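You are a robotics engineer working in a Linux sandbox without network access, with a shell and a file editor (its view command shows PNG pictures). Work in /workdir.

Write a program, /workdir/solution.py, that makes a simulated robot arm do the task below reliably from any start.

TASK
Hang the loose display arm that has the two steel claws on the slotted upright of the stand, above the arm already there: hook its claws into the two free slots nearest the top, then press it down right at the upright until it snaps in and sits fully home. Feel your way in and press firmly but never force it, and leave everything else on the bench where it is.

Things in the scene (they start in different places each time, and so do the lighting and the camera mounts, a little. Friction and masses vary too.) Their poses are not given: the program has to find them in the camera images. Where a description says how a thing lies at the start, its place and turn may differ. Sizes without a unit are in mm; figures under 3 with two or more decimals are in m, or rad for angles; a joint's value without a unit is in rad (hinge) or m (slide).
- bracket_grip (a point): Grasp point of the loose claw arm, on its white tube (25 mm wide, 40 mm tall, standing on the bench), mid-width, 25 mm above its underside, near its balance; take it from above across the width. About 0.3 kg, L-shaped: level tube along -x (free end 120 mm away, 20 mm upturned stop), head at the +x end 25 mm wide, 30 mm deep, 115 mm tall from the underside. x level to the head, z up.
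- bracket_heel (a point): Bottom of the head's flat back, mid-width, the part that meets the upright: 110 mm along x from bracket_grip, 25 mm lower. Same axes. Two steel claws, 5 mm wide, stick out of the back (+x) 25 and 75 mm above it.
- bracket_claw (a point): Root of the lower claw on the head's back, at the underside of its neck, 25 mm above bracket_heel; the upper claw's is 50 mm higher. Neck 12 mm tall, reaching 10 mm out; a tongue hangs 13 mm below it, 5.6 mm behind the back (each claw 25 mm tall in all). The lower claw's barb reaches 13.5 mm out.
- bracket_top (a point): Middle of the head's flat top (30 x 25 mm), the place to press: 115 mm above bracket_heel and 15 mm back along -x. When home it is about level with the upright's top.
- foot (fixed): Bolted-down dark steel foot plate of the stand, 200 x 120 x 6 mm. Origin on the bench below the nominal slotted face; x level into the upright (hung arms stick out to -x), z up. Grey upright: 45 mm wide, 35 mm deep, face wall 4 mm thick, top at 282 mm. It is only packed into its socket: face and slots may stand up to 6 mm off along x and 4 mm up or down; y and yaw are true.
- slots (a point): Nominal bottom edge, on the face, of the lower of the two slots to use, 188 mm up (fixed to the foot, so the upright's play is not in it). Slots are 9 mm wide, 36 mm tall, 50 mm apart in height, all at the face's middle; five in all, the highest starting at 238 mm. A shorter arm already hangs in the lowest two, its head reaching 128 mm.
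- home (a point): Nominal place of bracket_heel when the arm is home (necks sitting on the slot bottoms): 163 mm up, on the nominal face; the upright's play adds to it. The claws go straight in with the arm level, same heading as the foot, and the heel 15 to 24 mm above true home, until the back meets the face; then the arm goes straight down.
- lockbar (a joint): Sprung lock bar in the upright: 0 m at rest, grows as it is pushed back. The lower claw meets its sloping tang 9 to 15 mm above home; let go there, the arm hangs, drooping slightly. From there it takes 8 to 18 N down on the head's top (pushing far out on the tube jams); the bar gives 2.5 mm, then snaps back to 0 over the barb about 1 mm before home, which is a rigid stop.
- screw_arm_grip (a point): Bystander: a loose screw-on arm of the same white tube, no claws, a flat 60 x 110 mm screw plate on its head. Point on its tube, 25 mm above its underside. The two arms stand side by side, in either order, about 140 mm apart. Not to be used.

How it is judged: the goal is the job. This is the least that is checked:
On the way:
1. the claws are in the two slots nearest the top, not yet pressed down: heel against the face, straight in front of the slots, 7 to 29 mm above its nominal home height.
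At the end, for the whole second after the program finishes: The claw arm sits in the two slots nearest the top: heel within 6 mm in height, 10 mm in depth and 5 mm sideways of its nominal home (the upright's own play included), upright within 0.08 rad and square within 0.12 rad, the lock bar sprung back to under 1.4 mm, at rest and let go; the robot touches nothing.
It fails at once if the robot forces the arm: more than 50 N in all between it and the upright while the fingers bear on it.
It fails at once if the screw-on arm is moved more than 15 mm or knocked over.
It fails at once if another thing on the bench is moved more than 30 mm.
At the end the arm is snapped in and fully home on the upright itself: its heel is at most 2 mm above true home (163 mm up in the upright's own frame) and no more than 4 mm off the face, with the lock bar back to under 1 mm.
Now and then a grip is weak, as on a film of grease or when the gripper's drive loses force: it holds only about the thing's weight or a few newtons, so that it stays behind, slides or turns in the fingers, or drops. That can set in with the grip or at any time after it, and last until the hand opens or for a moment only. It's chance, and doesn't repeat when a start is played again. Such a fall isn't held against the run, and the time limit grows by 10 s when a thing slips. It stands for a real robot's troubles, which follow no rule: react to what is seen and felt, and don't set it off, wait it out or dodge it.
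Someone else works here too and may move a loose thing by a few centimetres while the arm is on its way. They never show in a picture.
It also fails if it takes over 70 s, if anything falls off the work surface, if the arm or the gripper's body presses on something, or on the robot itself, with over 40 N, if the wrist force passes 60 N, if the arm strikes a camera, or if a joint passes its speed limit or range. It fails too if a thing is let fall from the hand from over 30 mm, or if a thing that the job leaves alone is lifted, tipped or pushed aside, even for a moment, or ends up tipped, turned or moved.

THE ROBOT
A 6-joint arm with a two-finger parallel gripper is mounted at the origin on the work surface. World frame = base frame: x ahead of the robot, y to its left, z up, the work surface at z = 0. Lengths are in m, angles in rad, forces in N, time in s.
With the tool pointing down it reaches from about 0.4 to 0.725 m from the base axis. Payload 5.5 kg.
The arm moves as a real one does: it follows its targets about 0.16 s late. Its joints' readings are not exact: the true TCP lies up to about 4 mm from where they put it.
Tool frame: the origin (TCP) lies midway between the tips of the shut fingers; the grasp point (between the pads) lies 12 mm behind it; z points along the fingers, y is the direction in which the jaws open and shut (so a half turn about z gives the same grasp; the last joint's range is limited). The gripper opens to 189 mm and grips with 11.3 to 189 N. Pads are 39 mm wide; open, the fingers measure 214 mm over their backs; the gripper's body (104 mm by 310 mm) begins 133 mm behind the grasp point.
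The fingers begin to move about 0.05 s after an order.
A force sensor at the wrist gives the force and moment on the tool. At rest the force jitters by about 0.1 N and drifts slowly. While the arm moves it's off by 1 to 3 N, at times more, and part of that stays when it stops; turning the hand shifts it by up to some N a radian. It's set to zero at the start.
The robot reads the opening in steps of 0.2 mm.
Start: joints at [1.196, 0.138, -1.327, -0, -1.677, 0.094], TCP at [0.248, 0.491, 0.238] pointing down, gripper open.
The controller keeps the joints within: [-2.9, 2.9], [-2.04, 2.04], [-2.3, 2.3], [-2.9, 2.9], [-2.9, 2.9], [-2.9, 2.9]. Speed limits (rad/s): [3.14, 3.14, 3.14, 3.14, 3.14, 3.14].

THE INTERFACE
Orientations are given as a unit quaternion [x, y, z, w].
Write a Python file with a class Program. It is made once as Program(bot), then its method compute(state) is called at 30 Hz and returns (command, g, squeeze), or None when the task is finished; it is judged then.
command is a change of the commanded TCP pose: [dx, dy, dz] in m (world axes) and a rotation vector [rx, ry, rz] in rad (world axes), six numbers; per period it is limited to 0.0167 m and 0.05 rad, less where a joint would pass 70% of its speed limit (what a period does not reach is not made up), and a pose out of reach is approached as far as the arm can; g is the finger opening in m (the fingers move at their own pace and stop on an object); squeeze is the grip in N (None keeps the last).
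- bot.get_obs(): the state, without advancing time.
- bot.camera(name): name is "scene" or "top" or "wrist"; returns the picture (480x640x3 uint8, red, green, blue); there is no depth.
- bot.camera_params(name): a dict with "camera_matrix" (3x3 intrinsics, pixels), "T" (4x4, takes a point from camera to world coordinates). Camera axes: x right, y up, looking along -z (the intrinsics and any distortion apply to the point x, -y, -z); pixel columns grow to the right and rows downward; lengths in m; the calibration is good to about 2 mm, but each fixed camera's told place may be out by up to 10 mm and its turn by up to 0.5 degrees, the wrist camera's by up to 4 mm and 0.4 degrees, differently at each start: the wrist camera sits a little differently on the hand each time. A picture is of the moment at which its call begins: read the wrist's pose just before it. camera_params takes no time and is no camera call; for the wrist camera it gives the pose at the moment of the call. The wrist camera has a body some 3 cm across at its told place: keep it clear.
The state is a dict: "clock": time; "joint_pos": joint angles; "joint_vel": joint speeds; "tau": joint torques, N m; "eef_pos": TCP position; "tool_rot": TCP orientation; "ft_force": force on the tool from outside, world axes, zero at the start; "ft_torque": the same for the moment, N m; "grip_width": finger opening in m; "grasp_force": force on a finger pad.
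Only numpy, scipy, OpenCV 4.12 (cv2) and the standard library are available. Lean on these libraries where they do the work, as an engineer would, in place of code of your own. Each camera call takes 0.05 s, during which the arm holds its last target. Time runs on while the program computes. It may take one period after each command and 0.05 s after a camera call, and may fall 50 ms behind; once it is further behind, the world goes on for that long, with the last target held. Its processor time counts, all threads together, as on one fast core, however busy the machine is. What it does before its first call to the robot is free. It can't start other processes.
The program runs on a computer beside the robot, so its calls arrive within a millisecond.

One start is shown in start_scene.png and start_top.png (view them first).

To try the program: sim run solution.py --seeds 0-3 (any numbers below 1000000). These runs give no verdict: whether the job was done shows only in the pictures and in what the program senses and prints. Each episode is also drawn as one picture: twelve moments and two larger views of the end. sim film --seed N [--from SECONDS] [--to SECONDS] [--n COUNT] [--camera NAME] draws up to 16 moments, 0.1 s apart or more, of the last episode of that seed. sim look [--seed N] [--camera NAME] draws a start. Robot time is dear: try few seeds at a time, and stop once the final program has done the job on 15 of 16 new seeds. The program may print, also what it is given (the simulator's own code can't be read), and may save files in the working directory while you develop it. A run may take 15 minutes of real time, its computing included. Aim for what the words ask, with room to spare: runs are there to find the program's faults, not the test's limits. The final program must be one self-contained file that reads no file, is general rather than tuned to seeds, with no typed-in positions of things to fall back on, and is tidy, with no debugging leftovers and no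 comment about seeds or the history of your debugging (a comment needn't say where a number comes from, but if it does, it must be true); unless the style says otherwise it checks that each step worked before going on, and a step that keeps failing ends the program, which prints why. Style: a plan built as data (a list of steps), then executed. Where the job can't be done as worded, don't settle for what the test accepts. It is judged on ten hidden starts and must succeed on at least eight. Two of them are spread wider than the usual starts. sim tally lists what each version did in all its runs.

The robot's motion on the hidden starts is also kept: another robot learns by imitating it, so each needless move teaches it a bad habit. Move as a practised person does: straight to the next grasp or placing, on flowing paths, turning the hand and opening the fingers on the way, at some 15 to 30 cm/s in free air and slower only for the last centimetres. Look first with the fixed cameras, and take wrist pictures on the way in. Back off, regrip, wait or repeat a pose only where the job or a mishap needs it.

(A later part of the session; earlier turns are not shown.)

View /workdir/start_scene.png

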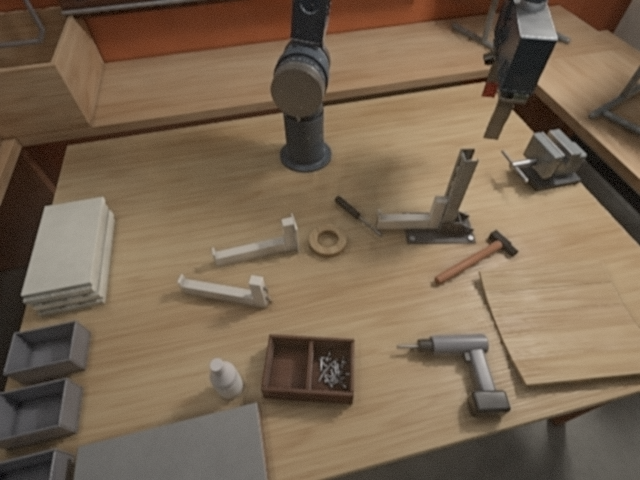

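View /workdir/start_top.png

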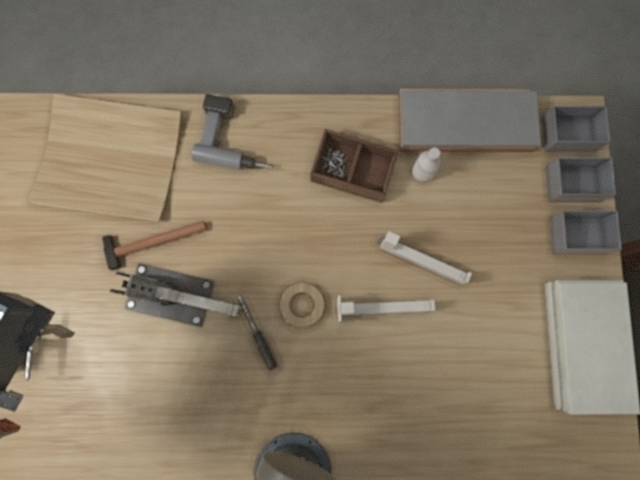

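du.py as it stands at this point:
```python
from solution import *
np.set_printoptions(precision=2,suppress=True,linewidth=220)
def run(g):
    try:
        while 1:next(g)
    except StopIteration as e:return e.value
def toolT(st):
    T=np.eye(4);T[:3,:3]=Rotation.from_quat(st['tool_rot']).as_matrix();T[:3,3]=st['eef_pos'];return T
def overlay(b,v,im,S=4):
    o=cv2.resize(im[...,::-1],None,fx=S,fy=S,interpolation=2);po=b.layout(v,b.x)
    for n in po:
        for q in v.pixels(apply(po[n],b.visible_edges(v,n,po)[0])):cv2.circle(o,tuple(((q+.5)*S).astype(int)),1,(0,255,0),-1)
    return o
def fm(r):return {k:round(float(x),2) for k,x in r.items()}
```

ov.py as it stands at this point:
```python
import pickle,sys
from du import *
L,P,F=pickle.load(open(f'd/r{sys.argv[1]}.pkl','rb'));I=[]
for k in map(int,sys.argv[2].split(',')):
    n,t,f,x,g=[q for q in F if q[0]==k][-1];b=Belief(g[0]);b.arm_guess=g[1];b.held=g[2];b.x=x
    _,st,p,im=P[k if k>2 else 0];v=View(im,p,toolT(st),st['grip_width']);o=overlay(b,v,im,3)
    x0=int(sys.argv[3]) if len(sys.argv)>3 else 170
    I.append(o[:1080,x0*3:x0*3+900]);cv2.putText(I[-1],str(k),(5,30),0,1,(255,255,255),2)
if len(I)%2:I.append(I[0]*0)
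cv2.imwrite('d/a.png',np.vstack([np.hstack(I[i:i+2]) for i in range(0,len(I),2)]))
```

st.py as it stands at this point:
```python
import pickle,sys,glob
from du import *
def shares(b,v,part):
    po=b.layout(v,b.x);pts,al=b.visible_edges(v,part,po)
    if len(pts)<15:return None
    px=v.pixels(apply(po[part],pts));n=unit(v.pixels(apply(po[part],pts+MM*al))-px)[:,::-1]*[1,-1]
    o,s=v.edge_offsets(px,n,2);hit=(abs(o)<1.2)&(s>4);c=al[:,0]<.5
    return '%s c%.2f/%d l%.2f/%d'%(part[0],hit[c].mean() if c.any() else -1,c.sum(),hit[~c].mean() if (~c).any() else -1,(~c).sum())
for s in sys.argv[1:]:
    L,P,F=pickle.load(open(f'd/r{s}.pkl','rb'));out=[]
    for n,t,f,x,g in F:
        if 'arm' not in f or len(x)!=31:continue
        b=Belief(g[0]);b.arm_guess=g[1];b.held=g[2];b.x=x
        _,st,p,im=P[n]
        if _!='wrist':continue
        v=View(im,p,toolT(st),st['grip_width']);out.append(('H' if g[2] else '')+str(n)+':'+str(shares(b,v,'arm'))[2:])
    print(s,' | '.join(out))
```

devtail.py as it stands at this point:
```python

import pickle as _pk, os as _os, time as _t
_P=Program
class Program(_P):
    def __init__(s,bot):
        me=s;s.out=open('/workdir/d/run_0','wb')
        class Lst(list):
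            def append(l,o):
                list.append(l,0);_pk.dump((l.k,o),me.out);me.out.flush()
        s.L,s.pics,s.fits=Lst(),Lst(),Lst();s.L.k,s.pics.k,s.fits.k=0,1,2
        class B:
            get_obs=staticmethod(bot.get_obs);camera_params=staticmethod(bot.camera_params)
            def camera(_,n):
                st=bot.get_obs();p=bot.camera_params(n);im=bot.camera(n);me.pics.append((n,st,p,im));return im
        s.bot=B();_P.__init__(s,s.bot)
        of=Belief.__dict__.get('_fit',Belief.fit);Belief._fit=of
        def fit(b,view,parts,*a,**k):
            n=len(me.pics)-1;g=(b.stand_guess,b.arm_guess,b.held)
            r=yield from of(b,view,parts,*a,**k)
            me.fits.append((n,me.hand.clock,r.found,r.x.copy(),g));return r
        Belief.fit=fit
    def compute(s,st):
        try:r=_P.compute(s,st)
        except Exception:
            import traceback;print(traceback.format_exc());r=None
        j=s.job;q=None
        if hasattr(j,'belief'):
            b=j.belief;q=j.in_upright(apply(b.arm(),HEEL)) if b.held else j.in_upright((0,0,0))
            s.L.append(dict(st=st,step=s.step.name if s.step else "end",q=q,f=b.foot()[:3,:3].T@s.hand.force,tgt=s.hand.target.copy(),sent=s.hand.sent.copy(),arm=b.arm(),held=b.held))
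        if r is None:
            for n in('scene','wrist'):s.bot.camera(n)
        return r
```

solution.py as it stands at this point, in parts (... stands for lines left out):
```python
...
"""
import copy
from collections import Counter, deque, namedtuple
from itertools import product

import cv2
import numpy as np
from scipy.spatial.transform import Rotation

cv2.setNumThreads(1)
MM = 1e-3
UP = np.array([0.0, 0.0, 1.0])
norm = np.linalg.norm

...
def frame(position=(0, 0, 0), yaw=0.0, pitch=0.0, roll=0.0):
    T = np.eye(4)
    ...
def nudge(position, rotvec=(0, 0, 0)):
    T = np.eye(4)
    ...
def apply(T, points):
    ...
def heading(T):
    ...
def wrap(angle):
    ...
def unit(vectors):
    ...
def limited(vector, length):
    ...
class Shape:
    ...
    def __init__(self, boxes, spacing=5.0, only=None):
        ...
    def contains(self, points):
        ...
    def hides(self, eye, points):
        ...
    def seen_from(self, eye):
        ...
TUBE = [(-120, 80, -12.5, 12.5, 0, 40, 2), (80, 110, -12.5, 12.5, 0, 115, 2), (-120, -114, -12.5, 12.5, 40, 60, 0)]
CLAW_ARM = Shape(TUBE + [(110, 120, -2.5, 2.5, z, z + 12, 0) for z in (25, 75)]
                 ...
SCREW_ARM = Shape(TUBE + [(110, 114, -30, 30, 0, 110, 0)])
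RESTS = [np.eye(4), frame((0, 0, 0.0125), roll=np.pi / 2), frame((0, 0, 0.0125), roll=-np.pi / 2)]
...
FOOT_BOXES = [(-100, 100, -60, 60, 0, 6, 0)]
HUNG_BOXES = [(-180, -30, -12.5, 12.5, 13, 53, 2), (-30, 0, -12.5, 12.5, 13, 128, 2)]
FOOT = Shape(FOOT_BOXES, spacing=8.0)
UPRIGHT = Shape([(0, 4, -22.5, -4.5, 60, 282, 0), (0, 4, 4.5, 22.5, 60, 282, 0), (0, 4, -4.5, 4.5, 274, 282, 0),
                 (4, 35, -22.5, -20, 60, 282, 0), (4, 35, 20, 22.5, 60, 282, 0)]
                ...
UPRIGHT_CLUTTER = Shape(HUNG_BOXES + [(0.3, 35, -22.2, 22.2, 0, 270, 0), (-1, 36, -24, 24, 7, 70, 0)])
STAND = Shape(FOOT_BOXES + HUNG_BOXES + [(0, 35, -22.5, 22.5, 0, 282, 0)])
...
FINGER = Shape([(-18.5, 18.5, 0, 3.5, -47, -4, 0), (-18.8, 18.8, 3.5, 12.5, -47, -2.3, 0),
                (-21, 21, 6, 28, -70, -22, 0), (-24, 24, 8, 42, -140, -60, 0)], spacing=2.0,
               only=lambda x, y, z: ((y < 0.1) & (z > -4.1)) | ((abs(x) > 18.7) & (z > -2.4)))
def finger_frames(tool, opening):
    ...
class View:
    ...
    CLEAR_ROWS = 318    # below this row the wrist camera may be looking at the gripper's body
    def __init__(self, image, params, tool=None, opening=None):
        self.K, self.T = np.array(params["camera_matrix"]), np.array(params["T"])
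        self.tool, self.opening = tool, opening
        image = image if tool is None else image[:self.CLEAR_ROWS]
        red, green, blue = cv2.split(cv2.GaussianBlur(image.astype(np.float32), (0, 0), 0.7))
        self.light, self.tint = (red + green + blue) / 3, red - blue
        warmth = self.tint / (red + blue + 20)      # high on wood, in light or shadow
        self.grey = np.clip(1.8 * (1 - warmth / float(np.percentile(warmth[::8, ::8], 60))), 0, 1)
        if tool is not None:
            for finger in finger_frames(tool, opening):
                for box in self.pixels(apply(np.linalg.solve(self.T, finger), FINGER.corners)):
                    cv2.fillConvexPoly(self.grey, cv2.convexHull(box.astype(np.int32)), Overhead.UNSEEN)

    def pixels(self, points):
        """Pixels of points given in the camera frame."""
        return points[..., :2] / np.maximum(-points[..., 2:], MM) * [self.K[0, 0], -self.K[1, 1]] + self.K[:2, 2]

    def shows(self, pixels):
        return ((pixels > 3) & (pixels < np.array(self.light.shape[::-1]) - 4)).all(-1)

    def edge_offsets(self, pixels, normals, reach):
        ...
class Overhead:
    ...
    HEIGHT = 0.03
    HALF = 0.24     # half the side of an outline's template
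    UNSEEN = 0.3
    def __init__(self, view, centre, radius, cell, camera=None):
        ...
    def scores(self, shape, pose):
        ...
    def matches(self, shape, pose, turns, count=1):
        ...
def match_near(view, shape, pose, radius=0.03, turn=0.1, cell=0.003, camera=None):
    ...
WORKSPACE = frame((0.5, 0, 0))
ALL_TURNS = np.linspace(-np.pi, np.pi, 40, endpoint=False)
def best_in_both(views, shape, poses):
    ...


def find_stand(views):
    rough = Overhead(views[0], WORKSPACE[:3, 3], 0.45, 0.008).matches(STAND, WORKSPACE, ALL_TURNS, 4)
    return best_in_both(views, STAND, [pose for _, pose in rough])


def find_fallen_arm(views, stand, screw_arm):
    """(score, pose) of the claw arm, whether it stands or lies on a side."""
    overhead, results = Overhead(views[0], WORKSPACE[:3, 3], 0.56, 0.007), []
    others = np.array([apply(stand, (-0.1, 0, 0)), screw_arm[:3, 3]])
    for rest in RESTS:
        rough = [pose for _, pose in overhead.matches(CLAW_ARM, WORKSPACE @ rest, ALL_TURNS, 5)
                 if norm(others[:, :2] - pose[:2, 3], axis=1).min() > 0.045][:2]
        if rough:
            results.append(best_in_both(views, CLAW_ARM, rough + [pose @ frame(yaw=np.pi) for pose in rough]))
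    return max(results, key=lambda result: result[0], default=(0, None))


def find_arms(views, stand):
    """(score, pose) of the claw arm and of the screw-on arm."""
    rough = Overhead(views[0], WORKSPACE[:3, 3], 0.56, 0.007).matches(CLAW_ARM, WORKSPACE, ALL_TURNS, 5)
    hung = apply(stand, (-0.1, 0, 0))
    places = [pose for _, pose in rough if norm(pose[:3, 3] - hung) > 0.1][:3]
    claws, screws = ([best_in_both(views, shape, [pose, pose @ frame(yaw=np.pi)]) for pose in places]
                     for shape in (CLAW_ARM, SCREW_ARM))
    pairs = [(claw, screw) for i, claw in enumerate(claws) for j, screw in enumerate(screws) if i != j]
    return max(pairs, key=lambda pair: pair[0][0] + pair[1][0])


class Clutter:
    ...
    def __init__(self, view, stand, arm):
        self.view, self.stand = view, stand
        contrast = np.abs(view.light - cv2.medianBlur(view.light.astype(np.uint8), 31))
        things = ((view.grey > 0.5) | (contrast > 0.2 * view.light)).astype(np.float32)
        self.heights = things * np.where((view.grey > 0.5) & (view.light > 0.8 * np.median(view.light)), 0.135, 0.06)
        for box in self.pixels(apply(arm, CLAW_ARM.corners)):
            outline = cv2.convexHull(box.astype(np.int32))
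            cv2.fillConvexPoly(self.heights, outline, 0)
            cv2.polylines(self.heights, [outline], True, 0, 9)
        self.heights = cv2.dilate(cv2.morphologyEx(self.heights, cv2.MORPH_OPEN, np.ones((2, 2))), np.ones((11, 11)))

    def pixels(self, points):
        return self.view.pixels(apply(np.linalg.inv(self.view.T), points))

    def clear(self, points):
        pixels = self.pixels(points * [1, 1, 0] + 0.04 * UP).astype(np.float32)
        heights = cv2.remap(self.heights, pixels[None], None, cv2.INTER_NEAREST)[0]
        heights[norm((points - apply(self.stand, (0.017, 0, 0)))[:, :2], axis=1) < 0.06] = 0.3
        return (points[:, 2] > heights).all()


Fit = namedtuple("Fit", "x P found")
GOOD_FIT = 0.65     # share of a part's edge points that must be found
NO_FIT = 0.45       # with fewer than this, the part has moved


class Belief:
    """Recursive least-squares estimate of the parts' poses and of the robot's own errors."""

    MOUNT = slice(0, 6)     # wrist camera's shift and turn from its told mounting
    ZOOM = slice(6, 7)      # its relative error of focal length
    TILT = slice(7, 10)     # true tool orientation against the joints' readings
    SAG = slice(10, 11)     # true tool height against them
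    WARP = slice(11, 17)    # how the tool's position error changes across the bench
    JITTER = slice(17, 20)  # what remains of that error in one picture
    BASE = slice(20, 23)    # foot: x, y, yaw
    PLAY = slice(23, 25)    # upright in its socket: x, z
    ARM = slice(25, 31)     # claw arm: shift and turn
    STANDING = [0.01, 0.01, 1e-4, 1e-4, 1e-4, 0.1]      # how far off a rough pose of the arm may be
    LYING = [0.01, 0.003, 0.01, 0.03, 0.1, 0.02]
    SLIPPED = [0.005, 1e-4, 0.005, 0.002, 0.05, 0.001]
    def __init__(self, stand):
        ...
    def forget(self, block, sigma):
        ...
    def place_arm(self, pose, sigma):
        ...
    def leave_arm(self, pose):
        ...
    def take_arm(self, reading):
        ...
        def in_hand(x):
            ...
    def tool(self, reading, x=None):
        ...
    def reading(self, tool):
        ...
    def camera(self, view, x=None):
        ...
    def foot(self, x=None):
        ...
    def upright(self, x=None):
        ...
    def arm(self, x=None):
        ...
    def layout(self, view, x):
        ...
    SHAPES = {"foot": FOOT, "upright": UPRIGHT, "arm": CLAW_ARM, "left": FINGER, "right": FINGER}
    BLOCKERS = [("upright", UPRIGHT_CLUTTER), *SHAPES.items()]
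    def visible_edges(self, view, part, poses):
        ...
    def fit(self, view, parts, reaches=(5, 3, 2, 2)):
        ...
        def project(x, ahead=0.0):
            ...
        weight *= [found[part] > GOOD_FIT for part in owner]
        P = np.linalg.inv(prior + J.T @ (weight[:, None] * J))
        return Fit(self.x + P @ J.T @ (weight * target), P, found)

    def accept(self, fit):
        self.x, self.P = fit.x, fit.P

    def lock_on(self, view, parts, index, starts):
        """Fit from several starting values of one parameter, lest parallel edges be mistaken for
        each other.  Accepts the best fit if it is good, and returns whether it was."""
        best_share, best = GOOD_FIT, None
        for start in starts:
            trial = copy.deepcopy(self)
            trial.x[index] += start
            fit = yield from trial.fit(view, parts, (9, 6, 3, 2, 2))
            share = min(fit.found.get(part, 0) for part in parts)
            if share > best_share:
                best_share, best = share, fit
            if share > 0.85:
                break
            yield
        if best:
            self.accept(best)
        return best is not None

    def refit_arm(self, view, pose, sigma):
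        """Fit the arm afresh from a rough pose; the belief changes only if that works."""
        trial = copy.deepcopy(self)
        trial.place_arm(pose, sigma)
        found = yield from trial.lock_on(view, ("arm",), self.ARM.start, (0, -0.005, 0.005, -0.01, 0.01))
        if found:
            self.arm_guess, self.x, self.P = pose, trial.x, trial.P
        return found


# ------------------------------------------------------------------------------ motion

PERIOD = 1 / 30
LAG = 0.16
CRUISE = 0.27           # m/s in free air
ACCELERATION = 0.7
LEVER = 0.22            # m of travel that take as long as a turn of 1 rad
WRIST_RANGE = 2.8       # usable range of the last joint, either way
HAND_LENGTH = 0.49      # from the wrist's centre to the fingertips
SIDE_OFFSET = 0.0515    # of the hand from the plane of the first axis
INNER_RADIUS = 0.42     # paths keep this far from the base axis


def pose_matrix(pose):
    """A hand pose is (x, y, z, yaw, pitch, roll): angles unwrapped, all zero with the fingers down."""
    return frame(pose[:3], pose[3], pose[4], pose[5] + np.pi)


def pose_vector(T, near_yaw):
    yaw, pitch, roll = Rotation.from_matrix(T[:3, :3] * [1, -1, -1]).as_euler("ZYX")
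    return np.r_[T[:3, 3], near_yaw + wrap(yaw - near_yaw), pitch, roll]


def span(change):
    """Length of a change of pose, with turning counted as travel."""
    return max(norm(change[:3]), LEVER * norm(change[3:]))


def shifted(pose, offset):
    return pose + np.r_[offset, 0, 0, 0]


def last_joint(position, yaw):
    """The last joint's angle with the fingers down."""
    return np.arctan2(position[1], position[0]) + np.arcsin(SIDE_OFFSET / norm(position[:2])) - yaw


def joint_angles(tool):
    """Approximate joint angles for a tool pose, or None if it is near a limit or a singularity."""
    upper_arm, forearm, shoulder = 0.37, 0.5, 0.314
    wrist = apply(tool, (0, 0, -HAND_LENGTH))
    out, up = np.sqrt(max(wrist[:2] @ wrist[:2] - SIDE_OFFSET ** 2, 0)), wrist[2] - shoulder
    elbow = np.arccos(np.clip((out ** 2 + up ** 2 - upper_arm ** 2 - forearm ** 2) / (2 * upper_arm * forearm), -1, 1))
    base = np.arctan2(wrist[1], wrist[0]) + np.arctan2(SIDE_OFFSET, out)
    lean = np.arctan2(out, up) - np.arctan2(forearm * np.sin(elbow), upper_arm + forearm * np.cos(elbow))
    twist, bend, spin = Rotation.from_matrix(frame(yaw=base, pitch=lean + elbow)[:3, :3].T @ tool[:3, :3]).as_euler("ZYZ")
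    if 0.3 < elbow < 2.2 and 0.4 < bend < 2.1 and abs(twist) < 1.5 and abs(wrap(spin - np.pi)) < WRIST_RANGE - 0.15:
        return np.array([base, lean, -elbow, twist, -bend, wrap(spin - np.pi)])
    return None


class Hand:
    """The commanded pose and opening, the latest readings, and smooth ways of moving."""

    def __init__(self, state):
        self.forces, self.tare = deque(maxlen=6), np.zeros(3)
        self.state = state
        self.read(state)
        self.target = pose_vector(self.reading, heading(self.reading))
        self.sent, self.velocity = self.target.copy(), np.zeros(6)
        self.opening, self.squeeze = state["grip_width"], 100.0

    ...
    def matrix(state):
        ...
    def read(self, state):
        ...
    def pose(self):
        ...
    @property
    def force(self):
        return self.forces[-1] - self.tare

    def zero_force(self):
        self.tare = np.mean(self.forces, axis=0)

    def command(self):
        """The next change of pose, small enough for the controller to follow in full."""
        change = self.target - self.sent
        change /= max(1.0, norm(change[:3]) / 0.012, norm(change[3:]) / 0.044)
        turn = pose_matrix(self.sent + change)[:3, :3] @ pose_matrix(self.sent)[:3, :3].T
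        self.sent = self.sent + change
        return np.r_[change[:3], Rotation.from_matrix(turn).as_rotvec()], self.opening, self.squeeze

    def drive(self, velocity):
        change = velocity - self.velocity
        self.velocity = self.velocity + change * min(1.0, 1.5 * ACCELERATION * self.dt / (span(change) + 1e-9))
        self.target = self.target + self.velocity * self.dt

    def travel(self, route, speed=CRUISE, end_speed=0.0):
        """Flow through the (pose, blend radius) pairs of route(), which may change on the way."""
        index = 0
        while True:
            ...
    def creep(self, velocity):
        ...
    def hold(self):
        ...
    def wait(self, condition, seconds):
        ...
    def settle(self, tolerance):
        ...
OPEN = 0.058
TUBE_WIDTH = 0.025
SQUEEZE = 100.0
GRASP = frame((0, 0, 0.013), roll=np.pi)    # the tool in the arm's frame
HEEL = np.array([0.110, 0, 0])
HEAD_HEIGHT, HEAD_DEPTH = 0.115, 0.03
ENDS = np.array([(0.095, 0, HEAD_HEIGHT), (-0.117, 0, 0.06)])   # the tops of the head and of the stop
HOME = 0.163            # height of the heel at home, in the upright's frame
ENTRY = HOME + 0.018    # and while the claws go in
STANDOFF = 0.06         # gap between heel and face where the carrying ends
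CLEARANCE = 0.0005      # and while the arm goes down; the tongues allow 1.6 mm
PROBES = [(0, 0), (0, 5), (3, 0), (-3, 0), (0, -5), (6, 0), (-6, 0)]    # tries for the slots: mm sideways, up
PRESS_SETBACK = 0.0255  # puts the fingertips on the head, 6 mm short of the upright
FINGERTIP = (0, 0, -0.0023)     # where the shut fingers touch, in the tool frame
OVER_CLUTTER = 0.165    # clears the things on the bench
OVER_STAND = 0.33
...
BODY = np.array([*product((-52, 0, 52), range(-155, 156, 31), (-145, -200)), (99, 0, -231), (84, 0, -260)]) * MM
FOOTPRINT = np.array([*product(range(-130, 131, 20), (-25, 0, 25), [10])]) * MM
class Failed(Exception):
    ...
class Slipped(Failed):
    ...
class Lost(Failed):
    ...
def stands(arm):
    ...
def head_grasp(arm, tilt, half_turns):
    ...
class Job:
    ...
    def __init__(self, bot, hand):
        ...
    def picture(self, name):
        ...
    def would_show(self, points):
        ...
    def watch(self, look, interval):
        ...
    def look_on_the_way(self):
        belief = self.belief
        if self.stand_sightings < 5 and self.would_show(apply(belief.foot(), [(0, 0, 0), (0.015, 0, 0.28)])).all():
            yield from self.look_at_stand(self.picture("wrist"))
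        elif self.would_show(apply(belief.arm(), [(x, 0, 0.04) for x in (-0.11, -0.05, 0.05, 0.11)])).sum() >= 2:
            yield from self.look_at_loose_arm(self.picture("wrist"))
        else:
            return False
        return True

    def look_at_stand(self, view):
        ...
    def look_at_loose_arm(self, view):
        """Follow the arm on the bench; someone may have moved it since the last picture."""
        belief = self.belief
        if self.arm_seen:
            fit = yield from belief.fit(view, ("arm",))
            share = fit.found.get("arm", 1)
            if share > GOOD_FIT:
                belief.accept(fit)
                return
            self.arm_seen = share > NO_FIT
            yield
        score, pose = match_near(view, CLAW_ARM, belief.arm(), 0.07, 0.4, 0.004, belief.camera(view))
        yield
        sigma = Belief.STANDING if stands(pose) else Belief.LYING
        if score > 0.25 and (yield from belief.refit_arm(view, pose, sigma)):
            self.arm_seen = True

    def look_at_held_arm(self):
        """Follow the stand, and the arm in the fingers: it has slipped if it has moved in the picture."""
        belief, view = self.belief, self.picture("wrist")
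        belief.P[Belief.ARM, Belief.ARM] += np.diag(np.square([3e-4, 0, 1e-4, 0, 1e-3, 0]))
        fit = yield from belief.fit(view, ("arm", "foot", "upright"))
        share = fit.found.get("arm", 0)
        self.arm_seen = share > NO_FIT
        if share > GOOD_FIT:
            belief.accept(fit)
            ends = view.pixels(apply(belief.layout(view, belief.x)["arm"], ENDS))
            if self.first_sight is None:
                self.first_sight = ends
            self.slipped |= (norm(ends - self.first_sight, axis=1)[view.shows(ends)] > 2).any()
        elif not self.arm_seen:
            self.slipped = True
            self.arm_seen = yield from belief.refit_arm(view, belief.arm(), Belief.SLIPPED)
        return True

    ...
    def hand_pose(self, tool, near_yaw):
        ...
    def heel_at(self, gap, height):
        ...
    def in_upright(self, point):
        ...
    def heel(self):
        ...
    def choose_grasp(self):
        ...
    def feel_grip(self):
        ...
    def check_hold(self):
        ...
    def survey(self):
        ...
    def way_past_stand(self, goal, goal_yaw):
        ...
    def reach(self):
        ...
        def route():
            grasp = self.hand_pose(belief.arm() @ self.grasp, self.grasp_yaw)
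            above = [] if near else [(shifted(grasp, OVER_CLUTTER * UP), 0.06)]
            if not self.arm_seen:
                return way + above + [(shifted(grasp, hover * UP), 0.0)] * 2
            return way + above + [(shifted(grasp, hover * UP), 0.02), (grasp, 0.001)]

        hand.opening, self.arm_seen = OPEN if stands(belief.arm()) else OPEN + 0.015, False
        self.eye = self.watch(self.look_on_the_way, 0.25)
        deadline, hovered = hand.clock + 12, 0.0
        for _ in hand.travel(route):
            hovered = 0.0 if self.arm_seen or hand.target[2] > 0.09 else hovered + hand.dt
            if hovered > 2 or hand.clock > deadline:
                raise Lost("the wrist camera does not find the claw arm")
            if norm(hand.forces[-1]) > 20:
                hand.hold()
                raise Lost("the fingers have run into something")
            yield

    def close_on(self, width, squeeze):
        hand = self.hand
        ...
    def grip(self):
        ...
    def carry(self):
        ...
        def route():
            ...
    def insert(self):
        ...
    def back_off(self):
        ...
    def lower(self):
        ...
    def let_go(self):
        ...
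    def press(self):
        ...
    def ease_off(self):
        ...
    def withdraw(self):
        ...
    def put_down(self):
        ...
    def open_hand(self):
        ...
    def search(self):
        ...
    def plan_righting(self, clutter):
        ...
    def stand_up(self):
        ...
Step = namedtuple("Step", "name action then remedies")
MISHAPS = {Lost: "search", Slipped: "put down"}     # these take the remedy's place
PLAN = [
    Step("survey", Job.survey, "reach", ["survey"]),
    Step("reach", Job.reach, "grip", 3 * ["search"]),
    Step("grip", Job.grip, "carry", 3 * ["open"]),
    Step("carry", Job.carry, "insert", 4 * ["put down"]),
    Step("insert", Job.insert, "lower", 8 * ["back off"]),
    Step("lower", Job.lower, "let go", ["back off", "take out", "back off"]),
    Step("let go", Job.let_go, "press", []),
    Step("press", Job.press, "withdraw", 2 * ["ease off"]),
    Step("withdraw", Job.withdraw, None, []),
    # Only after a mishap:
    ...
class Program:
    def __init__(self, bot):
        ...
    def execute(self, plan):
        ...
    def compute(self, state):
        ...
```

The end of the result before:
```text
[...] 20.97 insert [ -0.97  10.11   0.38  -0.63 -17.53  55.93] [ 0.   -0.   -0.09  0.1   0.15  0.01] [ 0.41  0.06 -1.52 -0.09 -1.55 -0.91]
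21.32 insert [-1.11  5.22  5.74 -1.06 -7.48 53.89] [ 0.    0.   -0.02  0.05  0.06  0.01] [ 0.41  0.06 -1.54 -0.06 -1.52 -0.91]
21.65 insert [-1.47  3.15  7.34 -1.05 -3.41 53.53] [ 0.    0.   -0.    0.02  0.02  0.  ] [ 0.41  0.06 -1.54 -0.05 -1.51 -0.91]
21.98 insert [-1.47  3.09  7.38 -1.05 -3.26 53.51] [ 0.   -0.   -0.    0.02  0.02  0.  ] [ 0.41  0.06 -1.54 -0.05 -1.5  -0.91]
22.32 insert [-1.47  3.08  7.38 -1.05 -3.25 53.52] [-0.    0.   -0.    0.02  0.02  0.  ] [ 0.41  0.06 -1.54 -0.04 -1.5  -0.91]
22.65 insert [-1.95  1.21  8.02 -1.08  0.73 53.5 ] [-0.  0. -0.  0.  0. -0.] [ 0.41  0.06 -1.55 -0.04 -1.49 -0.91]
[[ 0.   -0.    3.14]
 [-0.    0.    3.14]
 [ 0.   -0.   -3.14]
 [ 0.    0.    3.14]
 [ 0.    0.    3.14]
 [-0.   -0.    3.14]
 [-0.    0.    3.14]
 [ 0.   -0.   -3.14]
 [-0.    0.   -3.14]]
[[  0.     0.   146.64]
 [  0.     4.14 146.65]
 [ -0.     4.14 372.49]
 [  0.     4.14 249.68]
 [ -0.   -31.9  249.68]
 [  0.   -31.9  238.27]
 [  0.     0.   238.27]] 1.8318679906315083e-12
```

```bash
cd /workdir && python3 - <<'E'
import pickle
from du import *
import re
exec(open('st.py').read().split('for s in sys.argv')[0])
for s in (0,1,2,3,4,5,6,7,8,10):
    L,P,F=pickle.load(open(f'd/r{s}.pkl','rb'));out=[]
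    for n,t,f,x,g in F:
        if 'upright' not in f or g[2] or len(x)!=31:continue
        b=Belief(g[0]);b.arm_guess=g[1];b.held=g[2];b.x=x
        _,st,p,im=P[n];v=View(im,p,toolT(st),st['grip_width']);out.append(str(shares(b,v,'upright')))
    print(s,' | '.join(out))
E
python3 ov.py 2 3,5,6,7 100
```

View /workdir/d/a.png

```text
0 u c0.34/235 l0.92/13 | u c0.81/247 l1.00/26 | u c0.64/247 l1.00/26 | u c0.91/124 l0.96/26 | u c0.93/225 l0.92/26
1 u c0.72/183 l-1.00/0 | u c0.68/247 l1.00/26 | u c0.75/247 l1.00/26 | u c0.89/225 l1.00/26 | u c0.90/226 l0.88/26
2 u c0.74/244 l1.00/18 | u c0.78/247 l0.81/26 | u c0.79/247 l0.92/26 | u c0.74/225 l1.00/26 | u c0.61/224 l0.92/26 | u c0.73/228 l1.00/13
3 u c0.71/231 l1.00/14 | u c0.70/247 l0.92/26 | u c0.81/247 l1.00/26 | u c0.83/126 l1.00/26 | u c0.86/227 l1.00/26
4 u c0.71/197 l1.00/13 | u c0.82/247 l0.96/26 | u c0.97/124 l1.00/26 | u c0.93/221 l1.00/26
5 u c0.54/206 l1.00/19 | u c0.70/247 l1.00/26 | u c0.79/247 l0.96/26 | u c0.88/127 l0.96/26 | u c0.88/186 l1.00/26 | u c0.91/220 l0.95/22
6 u c0.69/227 l1.00/13 | u c0.73/247 l1.00/26 | u c0.79/247 l1.00/26 | u c0.90/226 l0.88/26 | u c0.92/227 l1.00/26
7 u c0.73/222 l1.00/13 | u c0.75/247 l0.92/26 | u c0.74/247 l1.00/26 | u c0.98/126 l1.00/26 | u c0.95/224 l1.00/24
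8 u c0.65/235 l1.00/14 | u c0.62/247 l0.96/26 | u c0.67/247 l0.92/26 | u c0.78/247 l0.96/26 | u c0.82/223 l1.00/26
10 u c0.75/237 l0.93/15 | u c0.77/247 l0.96/26 | u c0.77/247 l1.00/26 | u c0.97/125 l1.00/26 | u c0.89/186 l0.96/26
```

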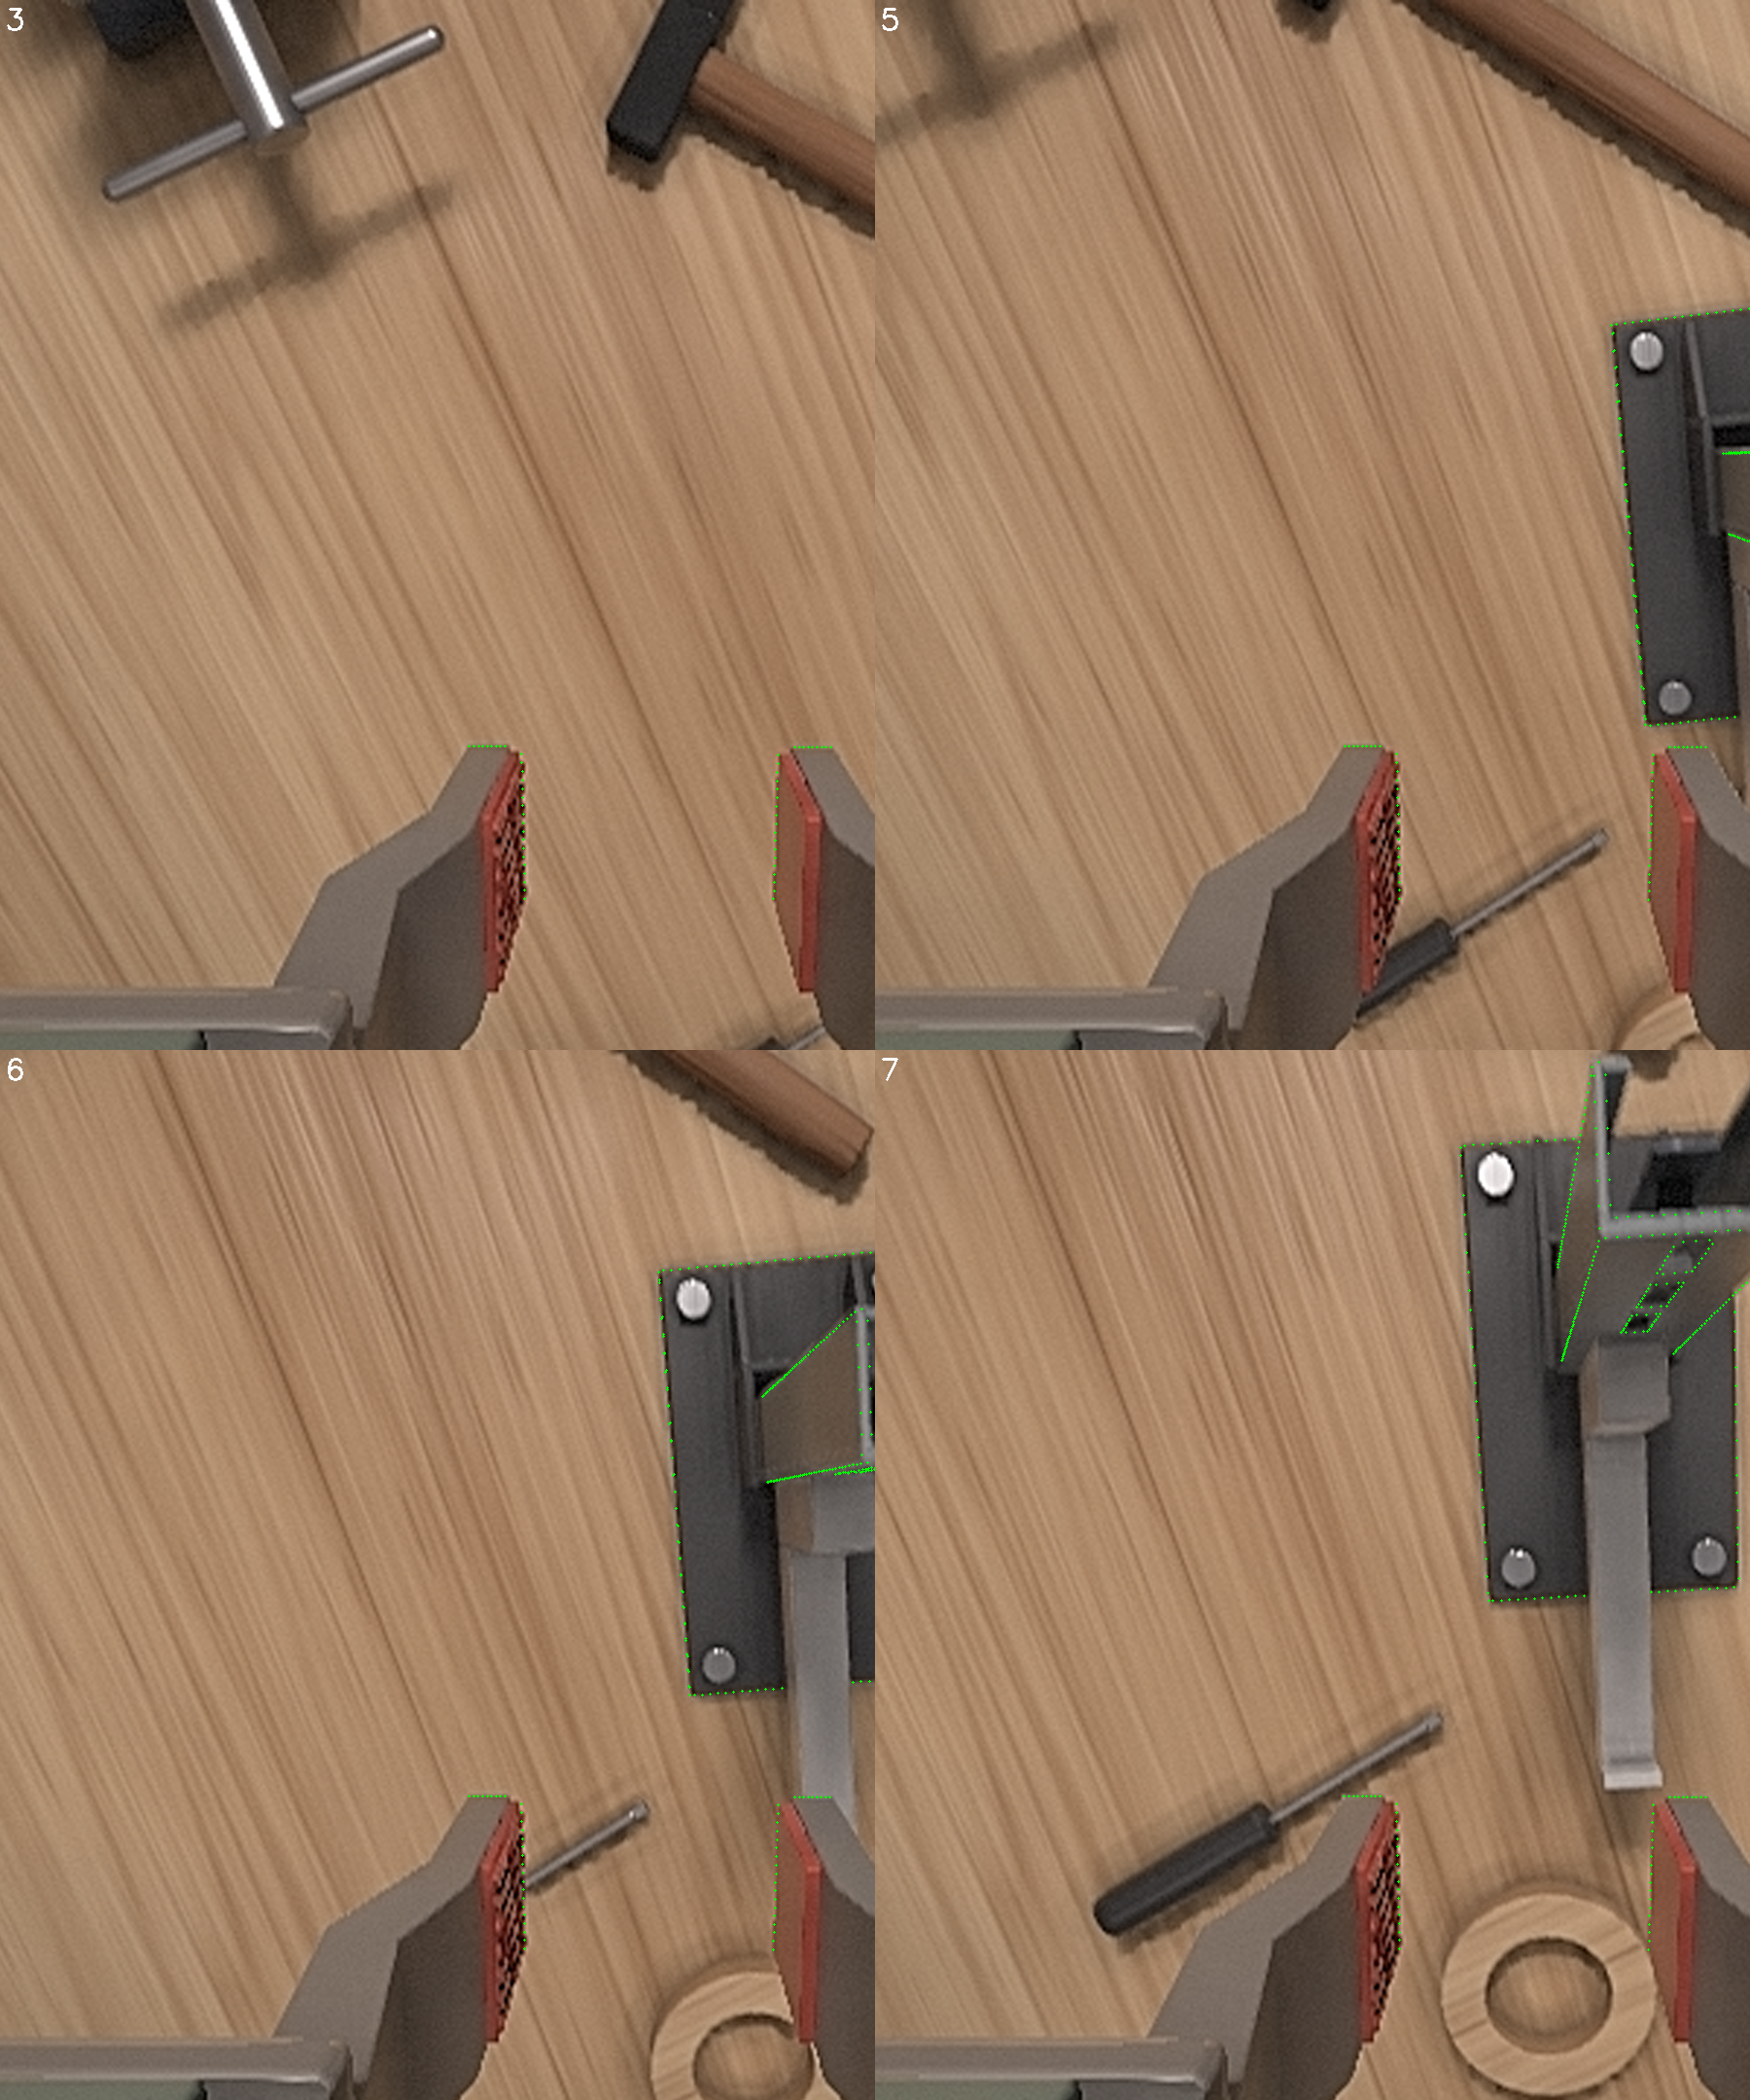

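```bash
cd /workdir && python3 - <<'E'
v=open('vis.py').read();a=open('act.py').read()
def rep(s,o,n):
    assert s.count(o)==1,o
    return s.replace(o,n)
def between(s,a_,b_,n):
    i=s.index(a_);j=s.index(b_,i) if b_ else len(s)
    return s[:i]+n+s[j:]
v=rep(v,"from scipy.spatial.transform","from scipy.optimize import lsq_linear\nfrom scipy.spatial.transform")
v=between(v,"GOOD_FIT = 0.65","\n\nclass Belief",'''# Shares of a part's edge points found in a picture: it has moved; it is there; it is there beyond doubt.
NO_FIT, GOOD_FIT, SURE_FIT = 0.45, 0.6, 0.75
''')
v=rep(v,"def lock_on(self, view, parts, index, starts):","def lock_on(self, view, parts, index, starts, to_beat=0.0):")
v=rep(v,"best_share, best = GOOD_FIT, None","best_share, best = max(GOOD_FIT, to_beat), None")
v=rep(v,"def refit_arm(self, view, pose, sigma):","def refit_arm(self, view, pose, sigma, to_beat=0.0):")
v=rep(v,"-0.01, 0.01))","-0.01, 0.01), to_beat)")
v=rep(v,'''                for box in self.pixels(apply(np.linalg.solve(self.T, finger), FINGER.corners)):
                    cv2.fillConvexPoly(self.grey, cv2.convexHull(box.astype(np.int32)), Overhead.UNSEEN)
''','''                self.paint(self.grey, FINGER, finger, Overhead.UNSEEN)

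    def paint(self, image, shape, pose, value, margin=1):
        """Fill a shape's outline in an image of this view's size."""
        for box in self.pixels(apply(np.linalg.solve(self.T, pose), shape.corners)):
            outline = cv2.convexHull(box.astype(np.int32))
            cv2.fillConvexPoly(image, outline, value)
            cv2.polylines(image, [outline], True, value, margin)
''')
v=between(v,"def find_fallen_arm","def find_arms",'''def find_fallen_arm(views, stand, screw_arm):
    """(score, pose) of the claw arm, whether it stands or lies on a side."""
    views, results = copy.deepcopy(views), []
    for view, (shape, pose) in product(views, ((STAND, stand), (SCREW_ARM, screw_arm))):
        view.paint(view.grey, shape, match_near(view, shape, pose, 0.04, 0.2)[1], 0, margin=5)
    overhead = Overhead(views[0], WORKSPACE[:3, 3], 0.56, 0.007)
    for rest in RESTS:
        rough = [pose for _, pose in overhead.matches(CLAW_ARM, WORKSPACE @ rest, ALL_TURNS, 2)]
        results.append(best_in_both(views, CLAW_ARM, rough + [pose @ frame(yaw=np.pi) for pose in rough]))
    return max(results, key=lambda result: result[0])


''')
v=between(v,"        for box in self.pixels(apply(arm, CLAW_ARM.corners)):","        self.heights = cv2.dilate","        view.paint(self.heights, CLAW_ARM, arm, 0, margin=9)\n")
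v=between(v,"    def pixels(self, points):\n        return self.view.pixels","        heights = cv2.remap",'''    def clear(self, points):
        seen_at = apply(np.linalg.inv(self.view.T), points * [1, 1, 0] + 0.04 * UP)
        pixels = self.view.pixels(seen_at).astype(np.float32)
''')
a=between(a,"HAND_LENGTH = 0.49","def pose_matrix",'''INNER_RADIUS = 0.42     # paths keep this far from the base axis

# The robot's geometry, as its joint and pose readings give it.
SHOULDER, UPPER_ARM, FOREARM, HAND_LENGTH = 0.2933, 0.3725, 0.4994, 0.4765
AXES = np.array([(0, 0, 1), (0, 1, 0), (0, -1, 0), (0, 0, 1), (0, -1, 0), (0, 0, 1)])
LINKS = np.array([(0, 0, SHOULDER), (0, 0, UPPER_ARM), (0, 0.0124, FOREARM), (0, 0, 0),
                  (0, -0.0638, 0), (0, 0, HAND_LENGTH)])
SIDE_OFFSET = -LINKS[:, 1].sum()
# The elbow stays bent, and the gripper's body stays off the forearm.
JOINT_RANGE = np.array([(-2.85, 2.85), (-2.0, 2.0), (-2.25, -0.1), (-2.85, 2.85), (-2.2, -0.2), (-2.87, 2.87)]).T
JOINT_STEP = 0.065      # per period; the controller would drop what is over 0.073


''')
a=between(a,"def joint_angles","class Hand",'''def forward(joints):
    """The tool's pose and its Jacobian."""
    T, axes, pivots = np.eye(4), [], []
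    for angle, axis, link in zip(joints, AXES, LINKS):
        axes.append(T[:3, :3] @ axis)
        pivots.append(T[:3, 3])
        T = T @ nudge((0, 0, 0), angle * axis) @ nudge(link)
    return T * [-1, -1, 1, 1], np.hstack([np.cross(axes, T[:3, 3] - pivots), axes]).T


def difference(T, origin):
    return np.r_[(T - origin)[:3, 3], Rotation.from_matrix(T[:3, :3] @ origin[:3, :3].T).as_rotvec()]


def joint_angles(tool):
    """Approximate joint angles for a tool pose, or None if it is near a limit or a singularity."""
    wrist = apply(tool, (0, 0, -HAND_LENGTH))
    out, up = np.sqrt(max(wrist[:2] @ wrist[:2] - SIDE_OFFSET ** 2, 0)), wrist[2] - SHOULDER
    elbow = np.arccos(np.clip((out ** 2 + up ** 2 - UPPER_ARM ** 2 - FOREARM ** 2) / (2 * UPPER_ARM * FOREARM), -1, 1))
    base = np.arctan2(wrist[1], wrist[0]) + np.arctan2(SIDE_OFFSET, out)
    lean = np.arctan2(out, up) - np.arctan2(FOREARM * np.sin(elbow), UPPER_ARM + FOREARM * np.cos(elbow))
    at_wrist = frame(yaw=base, pitch=lean + elbow)[:3, :3].T @ tool[:3, :3]
    twist, bend, spin = Rotation.from_matrix(at_wrist).as_euler("ZYZ")
    joints = np.array([base, lean, -elbow, twist, -bend, wrap(spin - np.pi)])
    return joints if abs(twist) < 1.5 and (abs(joints - JOINT_RANGE.mean(0)) < np.ptp(JOINT_RANGE, axis=0) / 2 - 0.2).all() else None


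''')
a=rep(a,'''    return joints if abs(twist) < 1.5 and (abs(joints - JOINT_RANGE.mean(0)) < np.ptp(JOINT_RANGE, axis=0) / 2 - 0.2).all() else None
''','''    margin = np.minimum(joints - JOINT_RANGE[0], JOINT_RANGE[1] - joints).min()
    return joints if margin > 0.15 and abs(twist) < 1.5 else None
''')
a=rep(a,"        self.sent, self.velocity = self.target.copy(), np.zeros(6)\n","        self.joints, self.velocity = np.array(state[\"joint_pos\"]), np.zeros(6)    # as commanded\n")
a=between(a,"    def command(self)","    def drive",'''    def command(self):
        """The next change of pose.  It is kept to what the joints can do, because the controller
        does not make up for what it has to drop."""
        sent, jacobian = forward(self.joints)
        change = difference(pose_matrix(self.target), sent)
        change /= max(1.0, norm(change[:3]) / 0.012, norm(change[3:]) / 0.044)
        weights = np.repeat([1, 1.0], 3)
        step = lsq_linear(jacobian, change, JOINT_RANGE - self.joints, method="bvls").x
        self.joints = self.joints + step / max(1.0, abs(step).max() / JOINT_STEP)
        return difference(forward(self.joints)[0], sent), self.opening, self.squeeze

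'''.replace("        weights = np.repeat([1, 1.0], 3)\n",""))
a=rep(a,"LAG = 0.16\n","")
a=between(a,"        belief = self.belief\n        if self.arm_seen:","    def look_at_held_arm",'''        belief, share = self.belief, 0.0
        if self.arm_seen:
            fit = yield from belief.fit(view, ("arm",))
            share = fit.found.get("arm", 1)
            belief.accept(fit)
            if share > SURE_FIT:
                return
            self.arm_seen = share > NO_FIT
            yield
        score, pose = match_near(view, CLAW_ARM, belief.arm(), 0.07, 0.4, 0.004, belief.camera(view))
        yield
        sigma = Belief.STANDING if stands(pose) else Belief.LYING
        if score > 0.25 and (yield from belief.refit_arm(view, pose, sigma, share)):
            self.arm_seen = True

''')
a=rep(a,'''                raise Lost("the fingers have run into something")
            yield
''','''                raise Lost("the fingers have run into something")
            yield
        if not self.stand_sightings:
            raise Failed("the wrist camera has not found the stand")
''')
open('vis.py','w').write(v);open('act.py','w').write(a)
E
grep -n "LAG\|\.sent" act.py; sed -i "s/sent=s.hand.sent.copy()/sent=pose_vector(forward(s.hand.joints)[0],s.hand.target[3])/" devtail.py; cat vis.py act.py > solution.py
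python3 - <<'E'
import pickle,time
from du import *
for s in (2,3,10):
  L,P,F=pickle.load(open(f'd/r{s}.pkl','rb'))
  print(max(abs(difference(forward(l['st']['joint_pos'])[0],toolT(l['st']))).max() for l in L[::10]))
h=Hand(L[0]['st']);h.target[:3]=(.7,.4,.3);t=time.process_time()
for i in range(100):c=h.command()
print((time.process_time()-t)*10,'ms',h.joints,pose_vector(forward(h.joints)[0],h.target[3]),h.target)
L,P,F=pickle.load(open(f'd/r2.pkl','rb'))
tops=[p for p in P if p[0]=='top'];sc=[p for p in P if p[0]=='scene']
V=[[View(a[3],a[2]),View(b[3],b[2])] for a,b in zip(tops,sc)]
s,stand=find_stand(V[0]);(s,arm),(_,screw)=find_arms(V[0],stand)
for v in V:
    t=time.process_time();s,a=find_fallen_arm(v,stand,screw);print(s,a[:3,3],a[2,2],time.process_time()-t)
E
```

```text
7.7682869000395e-05
7.342537854565512e-05
7.353579398577947e-05
3.2975061299999986 ms [ 0.59  0.97 -0.1  -0.   -2.05 -0.51] [ 0.66  0.38  0.27  1.1  -0.02 -0.01] [0.7 0.4 0.3 1.1 0.  0. ]
1.4721238613128662 [ 0.64 -0.33  0.  ] 1.0 1.138685637
1.5013757348060608 [ 0.68 -0.31  0.  ] 1.0 0.9982716039999993
0.9070881307125092 [0.76 0.18 0.01] 2.220446049250313e-16 1.0213404310000005
```

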